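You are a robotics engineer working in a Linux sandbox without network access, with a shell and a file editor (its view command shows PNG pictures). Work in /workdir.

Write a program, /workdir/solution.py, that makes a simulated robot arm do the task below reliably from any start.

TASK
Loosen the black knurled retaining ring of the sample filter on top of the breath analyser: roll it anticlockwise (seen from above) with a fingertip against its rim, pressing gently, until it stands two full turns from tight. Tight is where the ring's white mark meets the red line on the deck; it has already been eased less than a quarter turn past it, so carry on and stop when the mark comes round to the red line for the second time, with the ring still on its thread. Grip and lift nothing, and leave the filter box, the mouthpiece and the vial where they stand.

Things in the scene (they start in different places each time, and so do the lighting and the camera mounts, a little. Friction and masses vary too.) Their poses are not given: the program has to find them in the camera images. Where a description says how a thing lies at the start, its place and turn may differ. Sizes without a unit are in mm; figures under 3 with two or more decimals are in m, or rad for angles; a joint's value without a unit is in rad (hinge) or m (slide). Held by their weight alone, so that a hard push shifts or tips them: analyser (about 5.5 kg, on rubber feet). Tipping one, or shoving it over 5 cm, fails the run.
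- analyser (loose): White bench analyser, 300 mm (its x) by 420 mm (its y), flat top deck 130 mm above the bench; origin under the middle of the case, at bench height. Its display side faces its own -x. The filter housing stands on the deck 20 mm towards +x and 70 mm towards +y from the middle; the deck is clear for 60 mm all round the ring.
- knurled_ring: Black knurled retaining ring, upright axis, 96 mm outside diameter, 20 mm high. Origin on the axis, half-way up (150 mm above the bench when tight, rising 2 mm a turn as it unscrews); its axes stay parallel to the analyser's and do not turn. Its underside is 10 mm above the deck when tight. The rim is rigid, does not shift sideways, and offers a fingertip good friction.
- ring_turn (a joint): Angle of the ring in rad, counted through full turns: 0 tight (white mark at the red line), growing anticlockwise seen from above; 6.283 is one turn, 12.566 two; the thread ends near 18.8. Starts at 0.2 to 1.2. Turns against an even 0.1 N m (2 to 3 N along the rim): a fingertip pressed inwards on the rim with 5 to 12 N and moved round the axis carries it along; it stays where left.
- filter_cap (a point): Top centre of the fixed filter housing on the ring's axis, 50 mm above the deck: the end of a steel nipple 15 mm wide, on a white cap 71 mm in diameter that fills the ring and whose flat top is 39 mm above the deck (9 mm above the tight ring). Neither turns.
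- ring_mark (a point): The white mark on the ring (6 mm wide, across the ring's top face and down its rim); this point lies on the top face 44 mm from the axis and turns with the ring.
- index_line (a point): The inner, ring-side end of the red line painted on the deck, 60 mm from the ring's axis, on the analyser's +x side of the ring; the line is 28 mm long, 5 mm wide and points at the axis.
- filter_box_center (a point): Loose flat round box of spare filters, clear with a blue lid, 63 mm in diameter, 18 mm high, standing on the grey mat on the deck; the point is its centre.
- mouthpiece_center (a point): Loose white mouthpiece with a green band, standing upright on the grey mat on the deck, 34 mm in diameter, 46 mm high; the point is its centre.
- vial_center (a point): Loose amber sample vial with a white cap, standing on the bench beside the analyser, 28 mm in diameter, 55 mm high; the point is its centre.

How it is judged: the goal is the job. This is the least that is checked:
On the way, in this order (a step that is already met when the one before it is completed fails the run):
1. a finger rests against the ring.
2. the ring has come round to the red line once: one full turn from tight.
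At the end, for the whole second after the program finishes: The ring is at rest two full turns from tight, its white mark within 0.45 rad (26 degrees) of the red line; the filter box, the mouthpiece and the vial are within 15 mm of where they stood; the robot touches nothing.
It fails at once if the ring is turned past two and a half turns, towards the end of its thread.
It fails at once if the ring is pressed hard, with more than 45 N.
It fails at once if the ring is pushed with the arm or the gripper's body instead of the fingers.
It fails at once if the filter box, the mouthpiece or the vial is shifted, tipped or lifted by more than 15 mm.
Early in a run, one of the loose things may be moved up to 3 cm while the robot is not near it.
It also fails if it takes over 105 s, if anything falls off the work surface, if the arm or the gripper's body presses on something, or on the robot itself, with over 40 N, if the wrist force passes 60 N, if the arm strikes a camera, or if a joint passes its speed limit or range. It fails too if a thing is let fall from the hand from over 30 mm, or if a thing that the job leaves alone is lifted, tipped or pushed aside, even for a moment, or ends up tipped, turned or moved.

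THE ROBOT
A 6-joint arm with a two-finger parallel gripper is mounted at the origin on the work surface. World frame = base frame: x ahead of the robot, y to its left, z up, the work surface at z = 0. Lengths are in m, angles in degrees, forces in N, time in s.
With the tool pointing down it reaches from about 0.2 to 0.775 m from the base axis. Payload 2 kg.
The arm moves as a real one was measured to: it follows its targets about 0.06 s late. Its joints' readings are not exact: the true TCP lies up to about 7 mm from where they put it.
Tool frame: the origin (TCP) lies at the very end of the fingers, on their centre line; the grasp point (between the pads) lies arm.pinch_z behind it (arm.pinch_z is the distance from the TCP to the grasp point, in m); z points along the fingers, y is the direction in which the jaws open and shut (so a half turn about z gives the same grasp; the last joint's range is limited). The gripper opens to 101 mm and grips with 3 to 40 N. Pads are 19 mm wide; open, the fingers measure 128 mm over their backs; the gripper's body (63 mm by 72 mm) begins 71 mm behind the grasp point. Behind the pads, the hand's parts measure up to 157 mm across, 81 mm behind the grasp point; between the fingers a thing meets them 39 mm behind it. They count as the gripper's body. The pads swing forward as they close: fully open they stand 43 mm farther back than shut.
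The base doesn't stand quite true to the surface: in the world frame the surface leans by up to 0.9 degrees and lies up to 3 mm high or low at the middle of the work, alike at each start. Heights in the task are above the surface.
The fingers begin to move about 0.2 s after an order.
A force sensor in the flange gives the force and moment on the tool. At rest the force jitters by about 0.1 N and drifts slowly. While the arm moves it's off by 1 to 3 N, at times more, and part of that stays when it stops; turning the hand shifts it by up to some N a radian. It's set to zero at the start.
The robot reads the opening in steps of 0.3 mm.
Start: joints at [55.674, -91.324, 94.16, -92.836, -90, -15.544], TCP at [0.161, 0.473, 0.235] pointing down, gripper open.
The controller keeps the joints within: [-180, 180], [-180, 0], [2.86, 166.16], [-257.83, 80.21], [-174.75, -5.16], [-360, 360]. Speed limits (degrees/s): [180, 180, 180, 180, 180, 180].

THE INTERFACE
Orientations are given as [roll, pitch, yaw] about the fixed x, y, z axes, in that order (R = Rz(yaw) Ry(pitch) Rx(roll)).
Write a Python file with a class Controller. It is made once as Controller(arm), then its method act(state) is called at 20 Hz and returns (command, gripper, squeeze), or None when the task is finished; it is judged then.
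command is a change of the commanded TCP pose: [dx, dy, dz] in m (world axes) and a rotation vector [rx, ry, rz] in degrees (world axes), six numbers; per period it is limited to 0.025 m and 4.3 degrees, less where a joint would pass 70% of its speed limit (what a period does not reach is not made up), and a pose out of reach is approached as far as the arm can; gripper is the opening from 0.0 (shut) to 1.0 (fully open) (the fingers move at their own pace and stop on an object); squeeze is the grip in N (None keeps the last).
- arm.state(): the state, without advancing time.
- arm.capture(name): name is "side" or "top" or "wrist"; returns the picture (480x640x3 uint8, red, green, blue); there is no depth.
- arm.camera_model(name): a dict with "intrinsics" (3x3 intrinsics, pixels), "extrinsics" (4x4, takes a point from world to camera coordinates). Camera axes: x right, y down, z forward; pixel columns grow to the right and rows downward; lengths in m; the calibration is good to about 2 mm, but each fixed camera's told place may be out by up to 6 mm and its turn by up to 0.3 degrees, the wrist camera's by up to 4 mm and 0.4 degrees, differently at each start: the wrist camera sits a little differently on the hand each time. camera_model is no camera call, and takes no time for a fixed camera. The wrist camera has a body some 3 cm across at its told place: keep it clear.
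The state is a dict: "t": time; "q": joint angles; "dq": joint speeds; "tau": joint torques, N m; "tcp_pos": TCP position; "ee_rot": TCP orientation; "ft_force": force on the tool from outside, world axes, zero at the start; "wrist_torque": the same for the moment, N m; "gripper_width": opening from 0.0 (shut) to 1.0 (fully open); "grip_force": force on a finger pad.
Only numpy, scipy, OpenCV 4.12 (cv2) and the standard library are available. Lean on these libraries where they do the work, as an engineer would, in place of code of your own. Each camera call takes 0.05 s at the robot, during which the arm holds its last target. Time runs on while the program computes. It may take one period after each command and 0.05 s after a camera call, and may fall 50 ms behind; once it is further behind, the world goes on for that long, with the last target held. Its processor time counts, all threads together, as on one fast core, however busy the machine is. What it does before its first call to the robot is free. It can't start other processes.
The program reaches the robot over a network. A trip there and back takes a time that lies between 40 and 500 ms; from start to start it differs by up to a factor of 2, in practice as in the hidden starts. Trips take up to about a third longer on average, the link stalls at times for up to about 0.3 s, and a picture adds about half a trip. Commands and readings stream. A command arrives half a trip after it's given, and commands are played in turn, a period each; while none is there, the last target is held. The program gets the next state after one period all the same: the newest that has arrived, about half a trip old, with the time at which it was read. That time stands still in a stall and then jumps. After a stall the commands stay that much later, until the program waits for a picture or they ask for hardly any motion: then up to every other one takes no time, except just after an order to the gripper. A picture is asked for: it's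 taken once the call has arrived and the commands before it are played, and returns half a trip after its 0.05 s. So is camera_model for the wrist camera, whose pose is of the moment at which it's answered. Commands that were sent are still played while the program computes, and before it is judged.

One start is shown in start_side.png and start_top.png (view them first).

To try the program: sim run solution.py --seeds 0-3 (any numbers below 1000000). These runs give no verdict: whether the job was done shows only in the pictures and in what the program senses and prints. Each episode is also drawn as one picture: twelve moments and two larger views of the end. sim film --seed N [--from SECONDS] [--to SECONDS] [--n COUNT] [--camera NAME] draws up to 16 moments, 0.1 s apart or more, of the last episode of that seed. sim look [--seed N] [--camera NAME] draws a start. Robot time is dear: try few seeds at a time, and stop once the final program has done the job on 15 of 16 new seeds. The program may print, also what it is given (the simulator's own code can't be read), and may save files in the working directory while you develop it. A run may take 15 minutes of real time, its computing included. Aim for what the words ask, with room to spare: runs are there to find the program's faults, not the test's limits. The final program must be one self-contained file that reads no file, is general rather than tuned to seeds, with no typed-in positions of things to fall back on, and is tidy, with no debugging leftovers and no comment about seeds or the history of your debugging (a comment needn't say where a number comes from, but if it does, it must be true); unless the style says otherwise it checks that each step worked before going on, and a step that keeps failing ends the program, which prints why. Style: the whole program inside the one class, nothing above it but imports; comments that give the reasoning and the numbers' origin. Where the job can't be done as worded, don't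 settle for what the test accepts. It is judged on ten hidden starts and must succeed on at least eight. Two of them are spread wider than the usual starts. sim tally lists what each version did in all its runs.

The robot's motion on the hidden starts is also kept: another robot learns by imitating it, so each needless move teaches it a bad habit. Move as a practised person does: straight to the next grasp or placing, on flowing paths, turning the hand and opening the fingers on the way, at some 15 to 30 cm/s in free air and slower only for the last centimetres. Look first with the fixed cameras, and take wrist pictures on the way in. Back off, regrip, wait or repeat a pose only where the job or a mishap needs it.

View /workdir/start_side.png

View /workdir/start_top.png

```bash
cd /workdir; ls -la; sim --help; sim run --help; sim look --help; sim film --help; nproc; python3 -V
```

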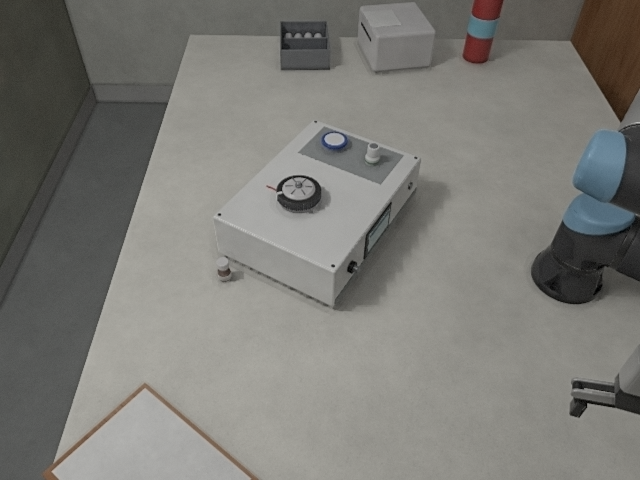

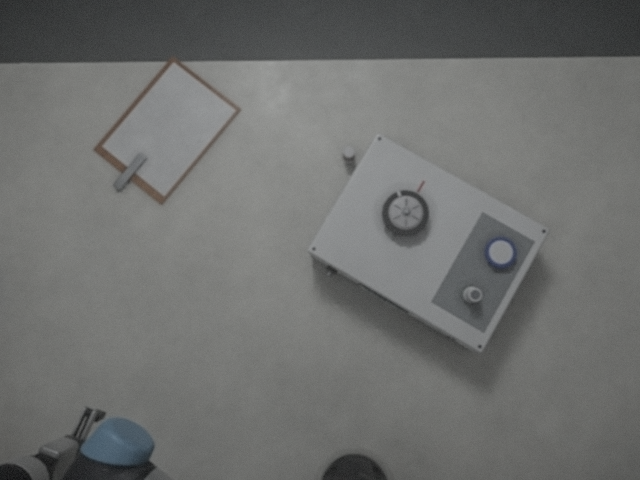

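```text
total 720
drwxr-xr-x  3 agent agent   4096 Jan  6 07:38 .
drwxr-xr-x 23 root  root    4096 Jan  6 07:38 ..
drwxr-xr-x  2 agent agent   4096 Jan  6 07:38 pics
-rw-r--r--  1 agent agent 359705 Jan  1  1970 start_side.png
-rw-r--r--  1 agent agent 362572 Jan  1  1970 start_top.png
usage: sim [-h] {run,look,film,tally} ...

positional arguments:
  {run,look,film,tally}

options:
  -h, --help            show this help message and exit
usage: sim run [-h] [--seeds SEEDS] [--film] program

positional arguments:
  program

options:
  -h, --help     show this help message and exit
  --seeds SEEDS
  --film
usage: sim look [-h] [--seed SEED] [--camera CAMERA]

options:
  -h, --help       show this help message and exit
  --seed SEED
  --camera CAMERA
usage: sim film [-h] [--seed SEED] [--from START] [--to STOP] [--n N]
                [--camera CAMERA]

options:
  -h, --help       show this help message and exit
  --seed SEED
  --from START
  --to STOP
  --n N
  --camera CAMERA
4
Python 3.13.15
```

```bash
cd /workdir; mkdir -p dev data; cat > dev/grab.py <<'E'
import numpy as np, cv2, pickle, time, os
class Controller:
    def __init__(s, arm):
        s.arm=arm
        d={}
        st=arm.state(); print(st, arm.pinch_z, [a for a in dir(arm) if a[0]!='_'])
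        for n in ('top','side','wrist'):
            d[n]=arm.capture(n); d[n+'_m']=arm.camera_model(n); print(n, arm.state()['t'])
        d['st']=st
        print({k:v for k,v in d.items() if k.endswith('_m')})
        k=len([f for f in os.listdir('/workdir/data') if f.startswith('g')])
        pickle.dump(d,open('/workdir/data/g%03d_%d.pkl'%(k,os.getpid()),'wb'))
    def act(s,state): return None
E
sim run dev/grab.py --seeds 0-0; ls data pics; sim look --seed 1 --camera top; sim tally
```

```text
seed 0: ran (2.38 s)
  peaks (forces smoothed over 0.04 s; joint_speed as a share of its limit): {'wrist_N': 0.02, 'joint_speed': 0.0}
  printed:
    {'t': 0.0, 'q': array([ 55.67430895, -91.32374297,  94.15988405, -92.83635155,
           -90.00021046, -15.54480335]), 'dq': array([-0.00480685, -0.01830102, -0.02534793, -0.0157365 , -0.0318285 ,
           -0.00319649]), 'tau': array([ 3.89550566e-01, -2.14951119e+01, -2.25244310e+01, -2.41944654e+00,
            3.62008666e-02,  3.94390052e-03]), 'tcp_pos': array([0.16096824, 0.4733736 , 0.23499387]), 'ee_rot': array([ 1.79999741e+02, -1.46359473e-04,  7.12191123e+01]), 'ft_force': array([0., 0., 0.]), 'wrist_torque': array([-5.86047481e-05, -8.24587528e-04,  4.98801571e-04]), 'grip_force': 0.0, 'gripper_width': 1.000376984126984} 0.015 ['Unreachable', 'camera_model', 'capture', 'pinch_z', 'state']
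    top 0.2083
    side 0.5333
    wrist 1.0083
    {'top_m': {'intrinsics': array([[536.48022551,   0.        , 327.94595609],
           [  0.        , 536.48022551, 241.42671714],
           [  0.        ,   0.        ,   1.        ]]), 'extrinsics': array([[-0.0073629 , -0.99996624,  0.0036484 ,  0.03136397],
           [-0.98775989,  0.00670445, -0.15583791,  0.57936952],
           [ 0.15580819, -0.00475116, -0.9877759 ,  1.18041963],
           [ 0.        ,  0.        ,  0.        ,  1.        ]])}, 'side_m': {'intrinsics': array([[573.25158961,   0.        , 322.68131309],
           [  0.        , 573.25158961, 244.78493611],
           [  0.        ,   0.        ,   1.        ]]), 'extrinsics': array([[-9.99970174e-01, -7.70066092e-03,  5.93000478e-04,
             5.67241962e-01],
           [-6.01061153e-03,  7.27691589e-01, -6.85878140e-01,
             6.89678008e-02],
           [ 4.85019353e-03, -6.85861247e-01, -7.27716171e-01,
             1.25073290e+00],
           [ 0.00000000e+00,  0.00000000e+00,  0.00000000e+00,
             1.00000000e+00]])}, 'wrist_m': {'intrinsics': array([[396.88959889,   0.        , 323.46396258],
           [  0.        , 396.88959889, 240.806222  ],
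           [  0.        ,   0.        ,   1.        ]]), 'extrinsics': array([[ 9.46903519e-01, -3.21516589e-01,  8.99006807e-04,
             1.61441228e-02],
           [-2.93633045e-01, -8.63637487e-01,  4.09768138e-01,
             3.74754483e-01],
           [-1.30970838e-01, -3.88274870e-01, -9.12189270e-01,
             6.15580712e-01],
           [ 0.00000000e+00,  0.00000000e+00,  0.00000000e+00,
             1.00000000e+00]])}}
1 run
data:
g000_861.pkl

pics:
picture: /workdir/pics/look_1.png
version 1, dev/grab.py: 1 runs, on seeds 0; peak wrist force 0 N, highest fall 0 mm, largest shift of a thing to be left alone 0 mm
The program as it stands hasn't run.
```

```bash
cd /workdir; sed -i 's/; print(st.*$//; s/; print(n, arm.*$//; /print({k/d' dev/grab.py; sim run dev/grab.py --seeds 1-15 | grep ran; ls data pics
cat > dev/sheet.py <<'E'
import pickle,glob,cv2,numpy as np
fs=sorted(glob.glob('data/g*.pkl'))
for n in ('top','side','wrist'):
    ims=[cv2.resize(pickle.load(open(f,'rb'))[n][:,:,::-1],(480,360),interpolation=cv2.INTER_AREA) for f in fs[:16]]
    cv2.imwrite(f'pics/sheet_{n}.png',np.vstack([np.hstack(ims[i:i+4]) for i in range(0,16,4)]))
E
python3 dev/sheet.py
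```

View /workdir/pics/sheet_top.png

View /workdir/pics/sheet_side.png

View /workdir/pics/sheet_wrist.png

```text
seed 1: ran (2.48 s)
seed 2: ran (2.33 s)
seed 3: ran (2.43 s)
seed 4: ran (2.47 s)
seed 5: ran (2.6 s)
seed 6: ran (2.67 s)
seed 7: ran (2.43 s)
seed 8: ran (2.74 s)
seed 9: ran (2.84 s)
seed 10: ran (2.18 s)
seed 11: ran (2.29 s)
seed 12: ran (2.51 s)
seed 13: ran (2.23 s)
seed 14: ran (2.59 s)
seed 15: ran (2.46 s)
data:
g000_861.pkl
g001_1063.pkl
g002_1065.pkl
g003_1067.pkl
g004_1068.pkl
g005_1572.pkl
g006_1577.pkl
g007_1581.pkl
g008_1575.pkl
g009_2083.pkl
g010_2086.pkl
g011_2089.pkl
g012_2080.pkl
g013_2591.pkl
g014_2588.pkl
g015_2594.pkl

pics:
look_1.png
```

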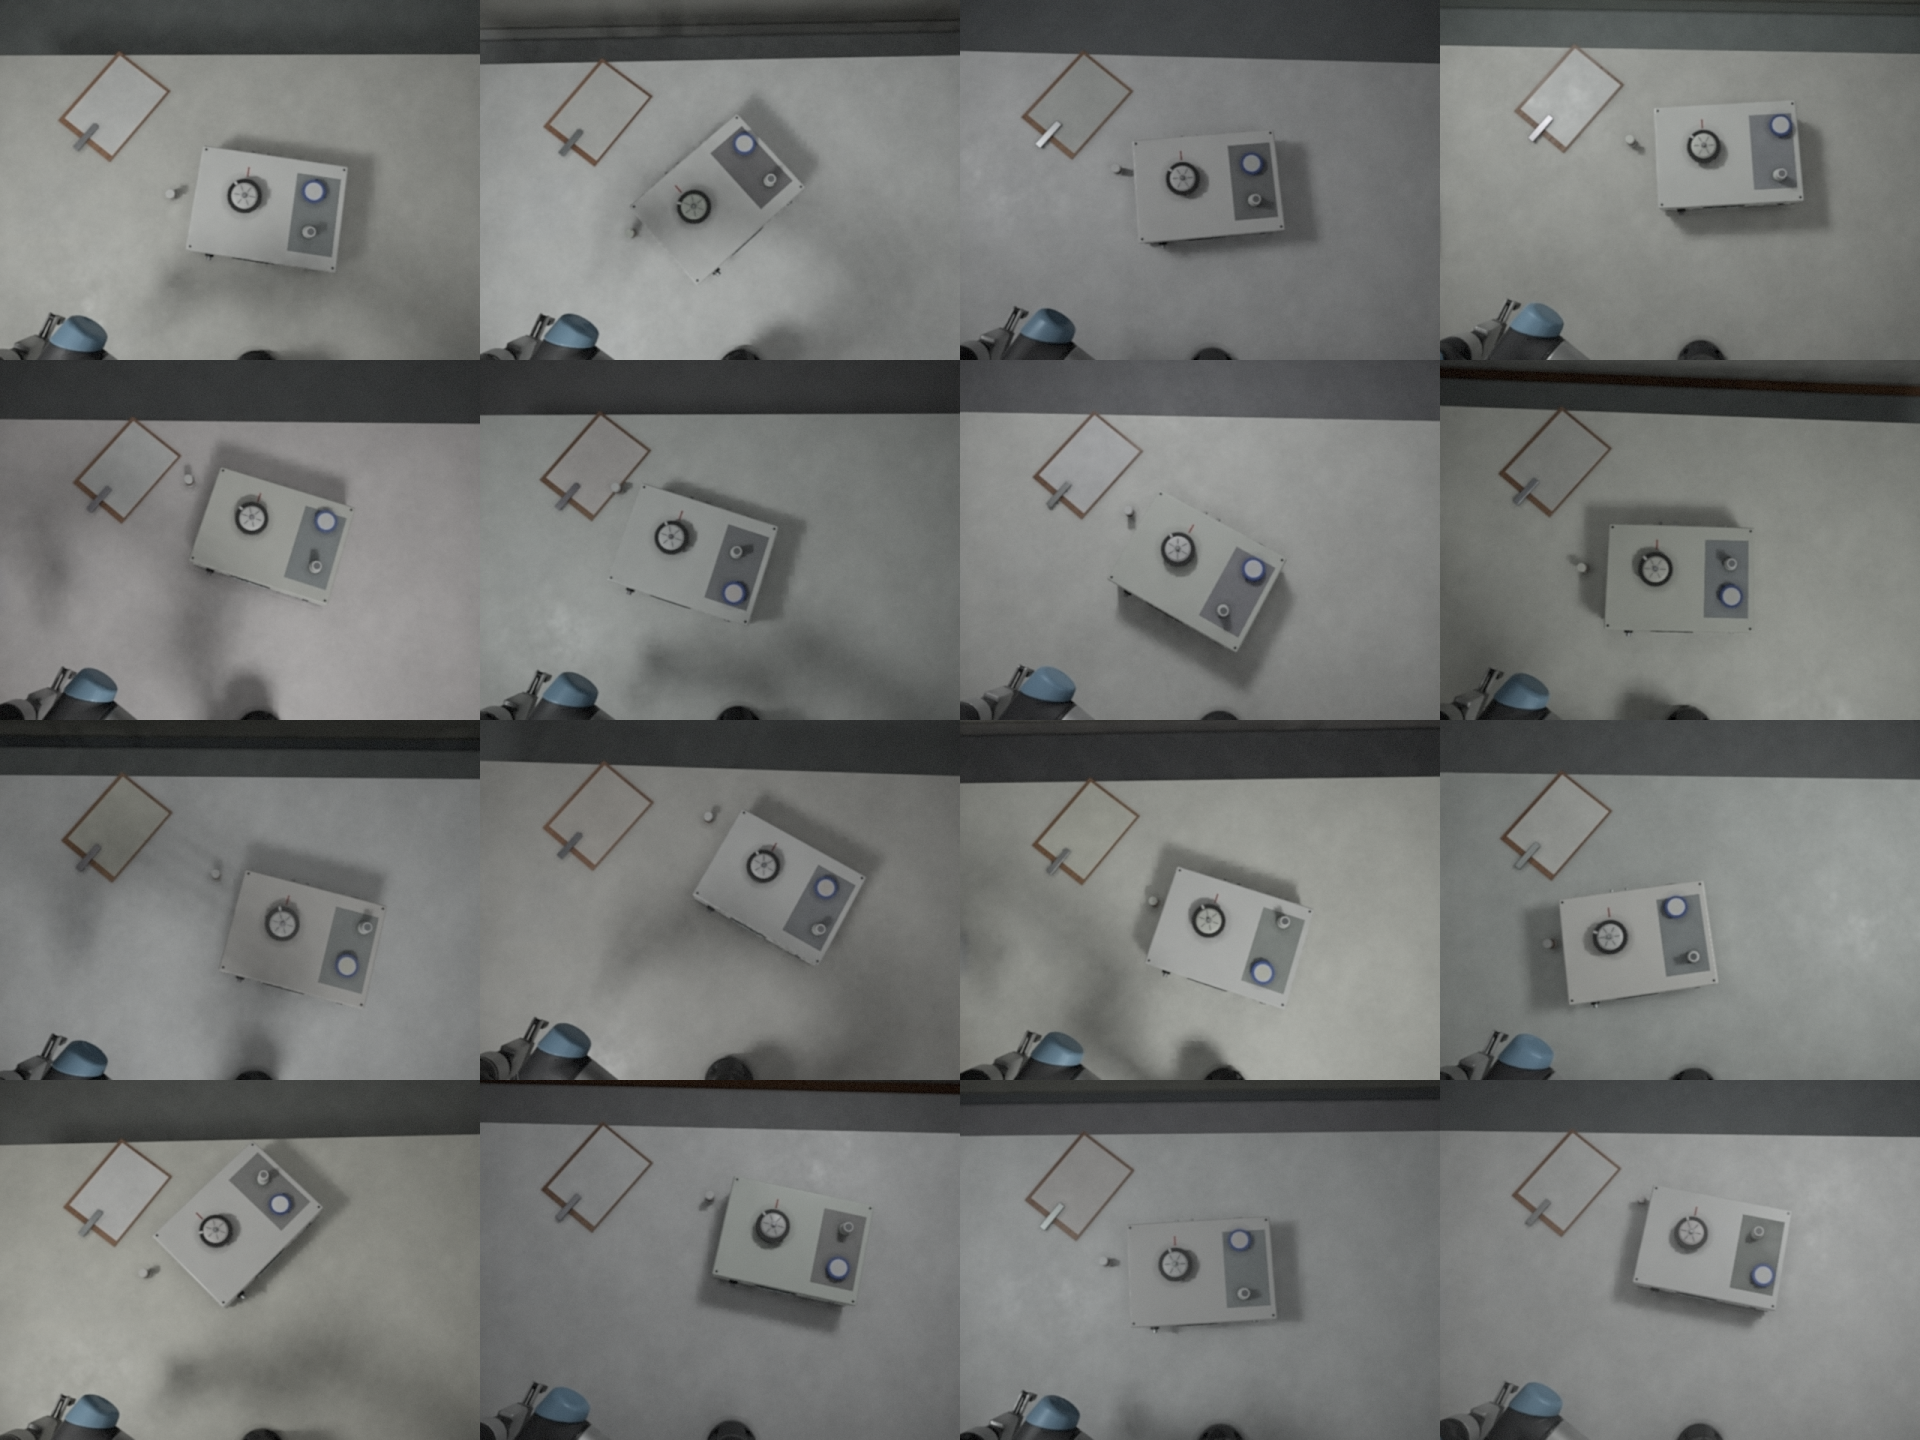

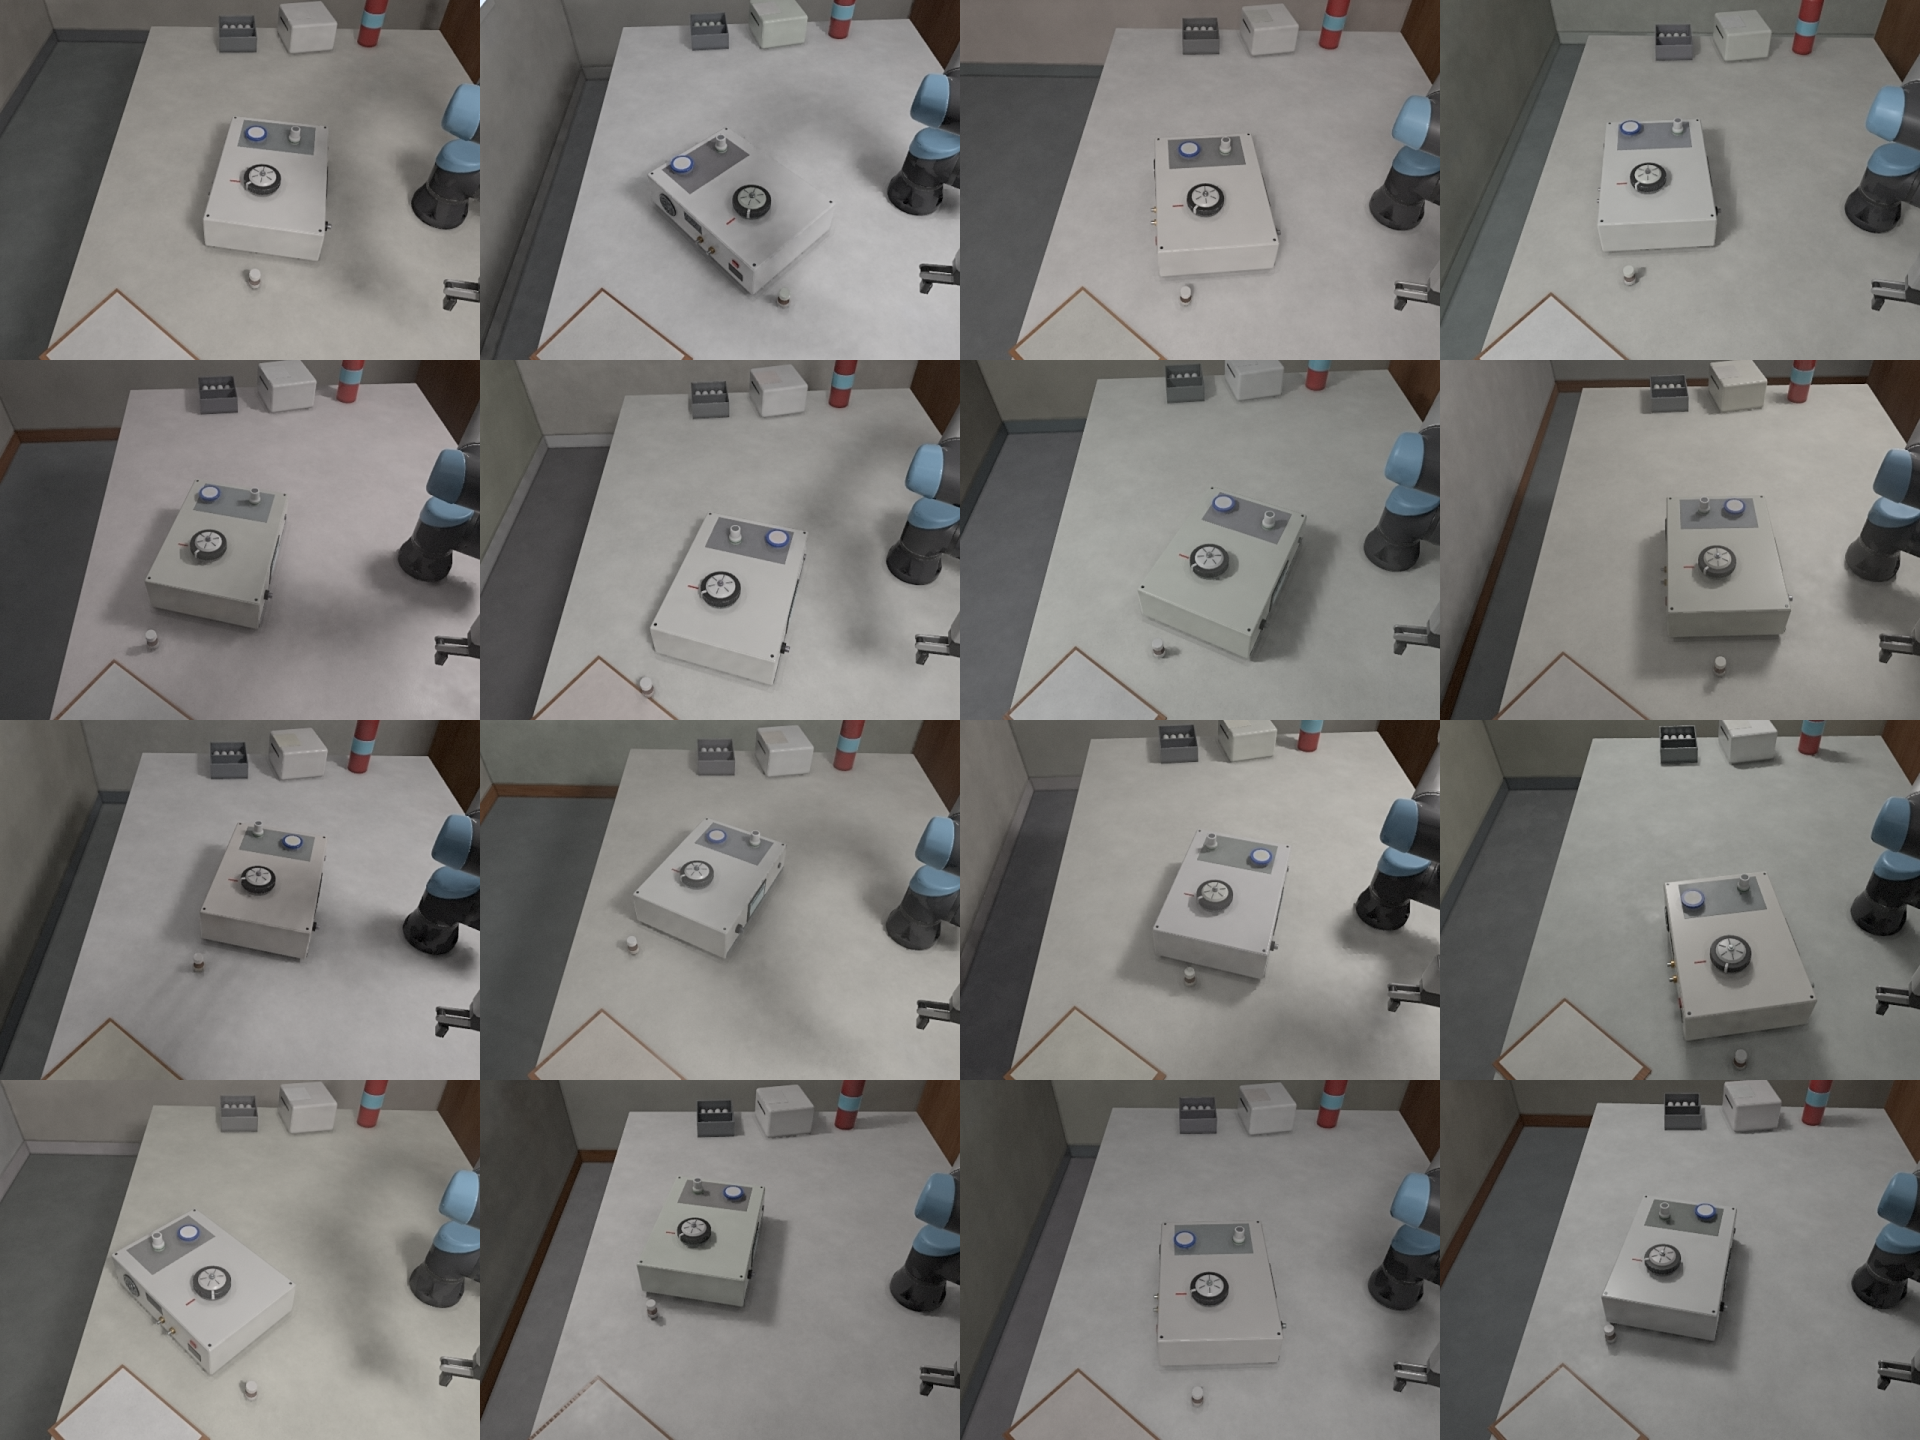

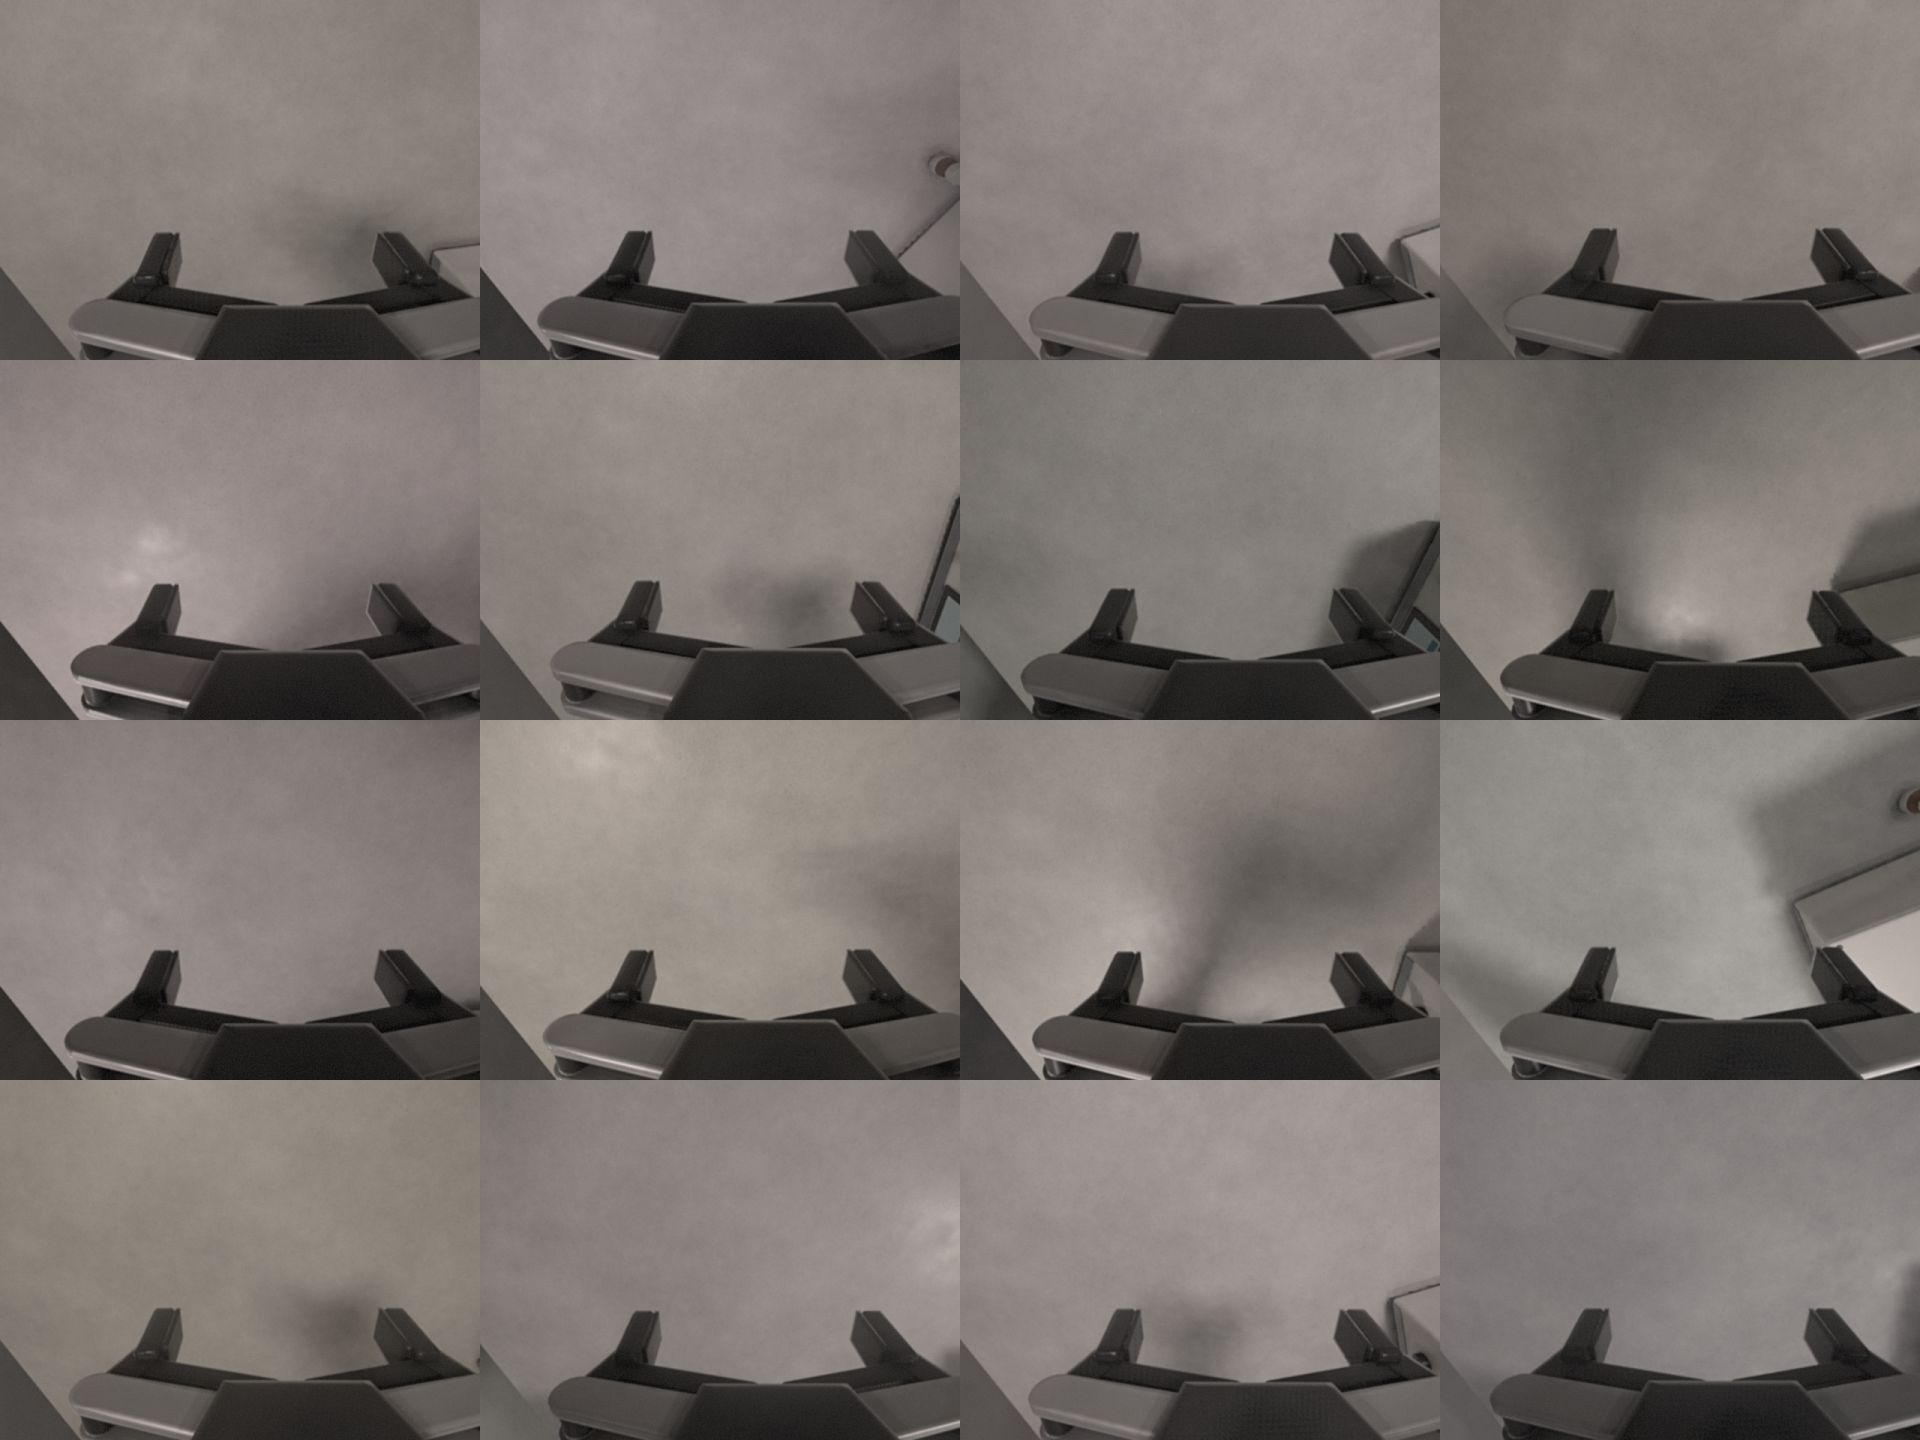

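```bash
cd /workdir; cat > dev/rect.py <<'E'
import pickle,glob,cv2,numpy as np,time
from scipy.spatial.transform import Rotation as Rot
fs=sorted(glob.glob('data/g*.pkl'))
def proj(m,P):
    E=m['extrinsics'];c=(P@E[:3,:3].T+E[:3,3])@m['intrinsics'].T
    return (c[...,:2]/c[...,2:]).astype(np.float32)
def samp(im,m,P):
    uv=proj(m,P); return cv2.remap(im,uv[...,0],uv[...,1],cv2.INTER_LINEAR,borderMode=cv2.BORDER_REPLICATE)
def find(im,m):
    s=.002
    X,Y=np.meshgrid(np.arange(.15,.9,s),np.arange(-.45,.45,s),indexing='ij')
    g=samp(cv2.cvtColor(im,cv2.COLOR_RGB2GRAY),m,np.dstack([X,Y,X*0+.16]))
    r=np.hypot(*np.mgrid[-30:31,-30:31])*s
    T=1-((r>.036)&(r<.048)).astype(np.float32)
    sc=cv2.matchTemplate(g.astype(np.float32),T,cv2.TM_CCOEFF_NORMED)
    i,j=np.unravel_index(sc.argmax(),sc.shape); b=sc.max()
    sc2=sc.copy(); sc2[max(0,i-20):i+20,max(0,j-20):j+20]=0
    return np.array([X[i+30,j+30],Y[i+30,j+30]]),b,sc2.max()
if __name__=='__main__':
  out=[]
  for f in fs:
    d=pickle.load(open(f,'rb'))
    row=[]
    for n in('top','side'):
        c,b,b2=find(d[n],d[n+'_m']); print(n,c.round(3),round(b,2),round(b2,2),end=' ')
        X,Y=np.meshgrid(np.linspace(.1,-.1,240),np.linspace(.1,-.1,240),indexing='ij')
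        row.append(samp(d[n],d[n+'_m'],np.dstack([X+c[0],Y+c[1],X*0+.16]))[:,:,::-1])
    out.append(np.hstack(row))
    T=np.linalg.inv(d['wrist_m']['extrinsics']);R=Rot.from_euler('xyz',d['st']['ee_rot'],degrees=True).as_matrix()
    print((R.T@(T[:3,3]-d['st']['tcp_pos'])).round(4),(R.T@T[:3,2]).round(3))
  cv2.imwrite('pics/rect.png',np.vstack([np.hstack(out[i:i+4]) for i in range(0,16,4)]))
E
python3 dev/rect.py
```

View /workdir/pics/rect.png

```text
top [0.522 0.032] 0.81 0.41 side [0.516 0.034] 0.68 0.36 [ 0.0941 -0.0168 -0.173 ] [-0.41   0.001  0.912]
top [0.488 0.134] 0.87 0.36 side [0.492 0.126] 0.68 0.32 [ 0.0941 -0.0168 -0.173 ] [-0.41   0.001  0.912]
top [0.572 0.098] 0.76 0.41 side [0.574 0.102] 0.74 0.39 [ 0.0941 -0.0168 -0.173 ] [-0.41   0.001  0.912]
top [0.646 0.006] 0.74 0.36 side [0.644 0.002] 0.65 0.33 [ 0.0941 -0.0168 -0.173 ] [-0.41   0.001  0.912]
top [0.628 0.032] 0.81 0.4 side [0.634 0.032] 0.59 0.34 [ 0.0941 -0.0168 -0.173 ] [-0.41   0.001  0.912]
top [0.564 0.184] 0.77 0.39 side [0.566 0.184] 0.72 0.31 [ 0.0941 -0.0168 -0.173 ] [-0.41   0.001  0.912]
top [0.532 0.128] 0.74 0.35 side [0.536 0.13 ] 0.62 0.32 [ 0.0941 -0.0168 -0.173 ] [-0.41   0.001  0.912]
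top [0.48  0.106] 0.79 0.41 side [0.476 0.098] 0.54 0.33 [ 0.0941 -0.0168 -0.173 ] [-0.41   0.001  0.912]
top [ 0.504 -0.074] 0.78 0.39 side [ 0.504 -0.072] 0.59 0.33 [ 0.0941 -0.0168 -0.173 ] [-0.41   0.001  0.912]
top [ 0.644 -0.078] 0.82 0.4 side [ 0.644 -0.072] 0.63 0.38 [ 0.0941 -0.0168 -0.173 ] [-0.41   0.001  0.912]
top [0.5   0.042] 0.81 0.4 side [0.512 0.038] 0.6 0.37 [ 0.0941 -0.0168 -0.173 ] [-0.41   0.001  0.912]
top [0.458 0.24 ] 0.81 0.38 side [0.46  0.238] 0.52 0.29 [ 0.0941 -0.0168 -0.173 ] [-0.41   0.001  0.912]
top [0.66 0.12] 0.78 0.4 side [0.654 0.126] 0.69 0.35 [ 0.0941 -0.0168 -0.173 ] [-0.41   0.001  0.912]
top [ 0.644 -0.096] 0.67 0.42 side [ 0.65  -0.108] 0.58 0.33 [ 0.0941 -0.0168 -0.173 ] [-0.41   0.001  0.912]
top [0.55  0.128] 0.76 0.38 side [0.542 0.122] 0.71 0.35 [ 0.0941 -0.0168 -0.173 ] [-0.41   0.001  0.912]
top [0.63 0.04] 0.73 0.37 side [0.626 0.04 ] 0.47 0.27 [ 0.0941 -0.0168 -0.173 ] [-0.41   0.001  0.912]
```

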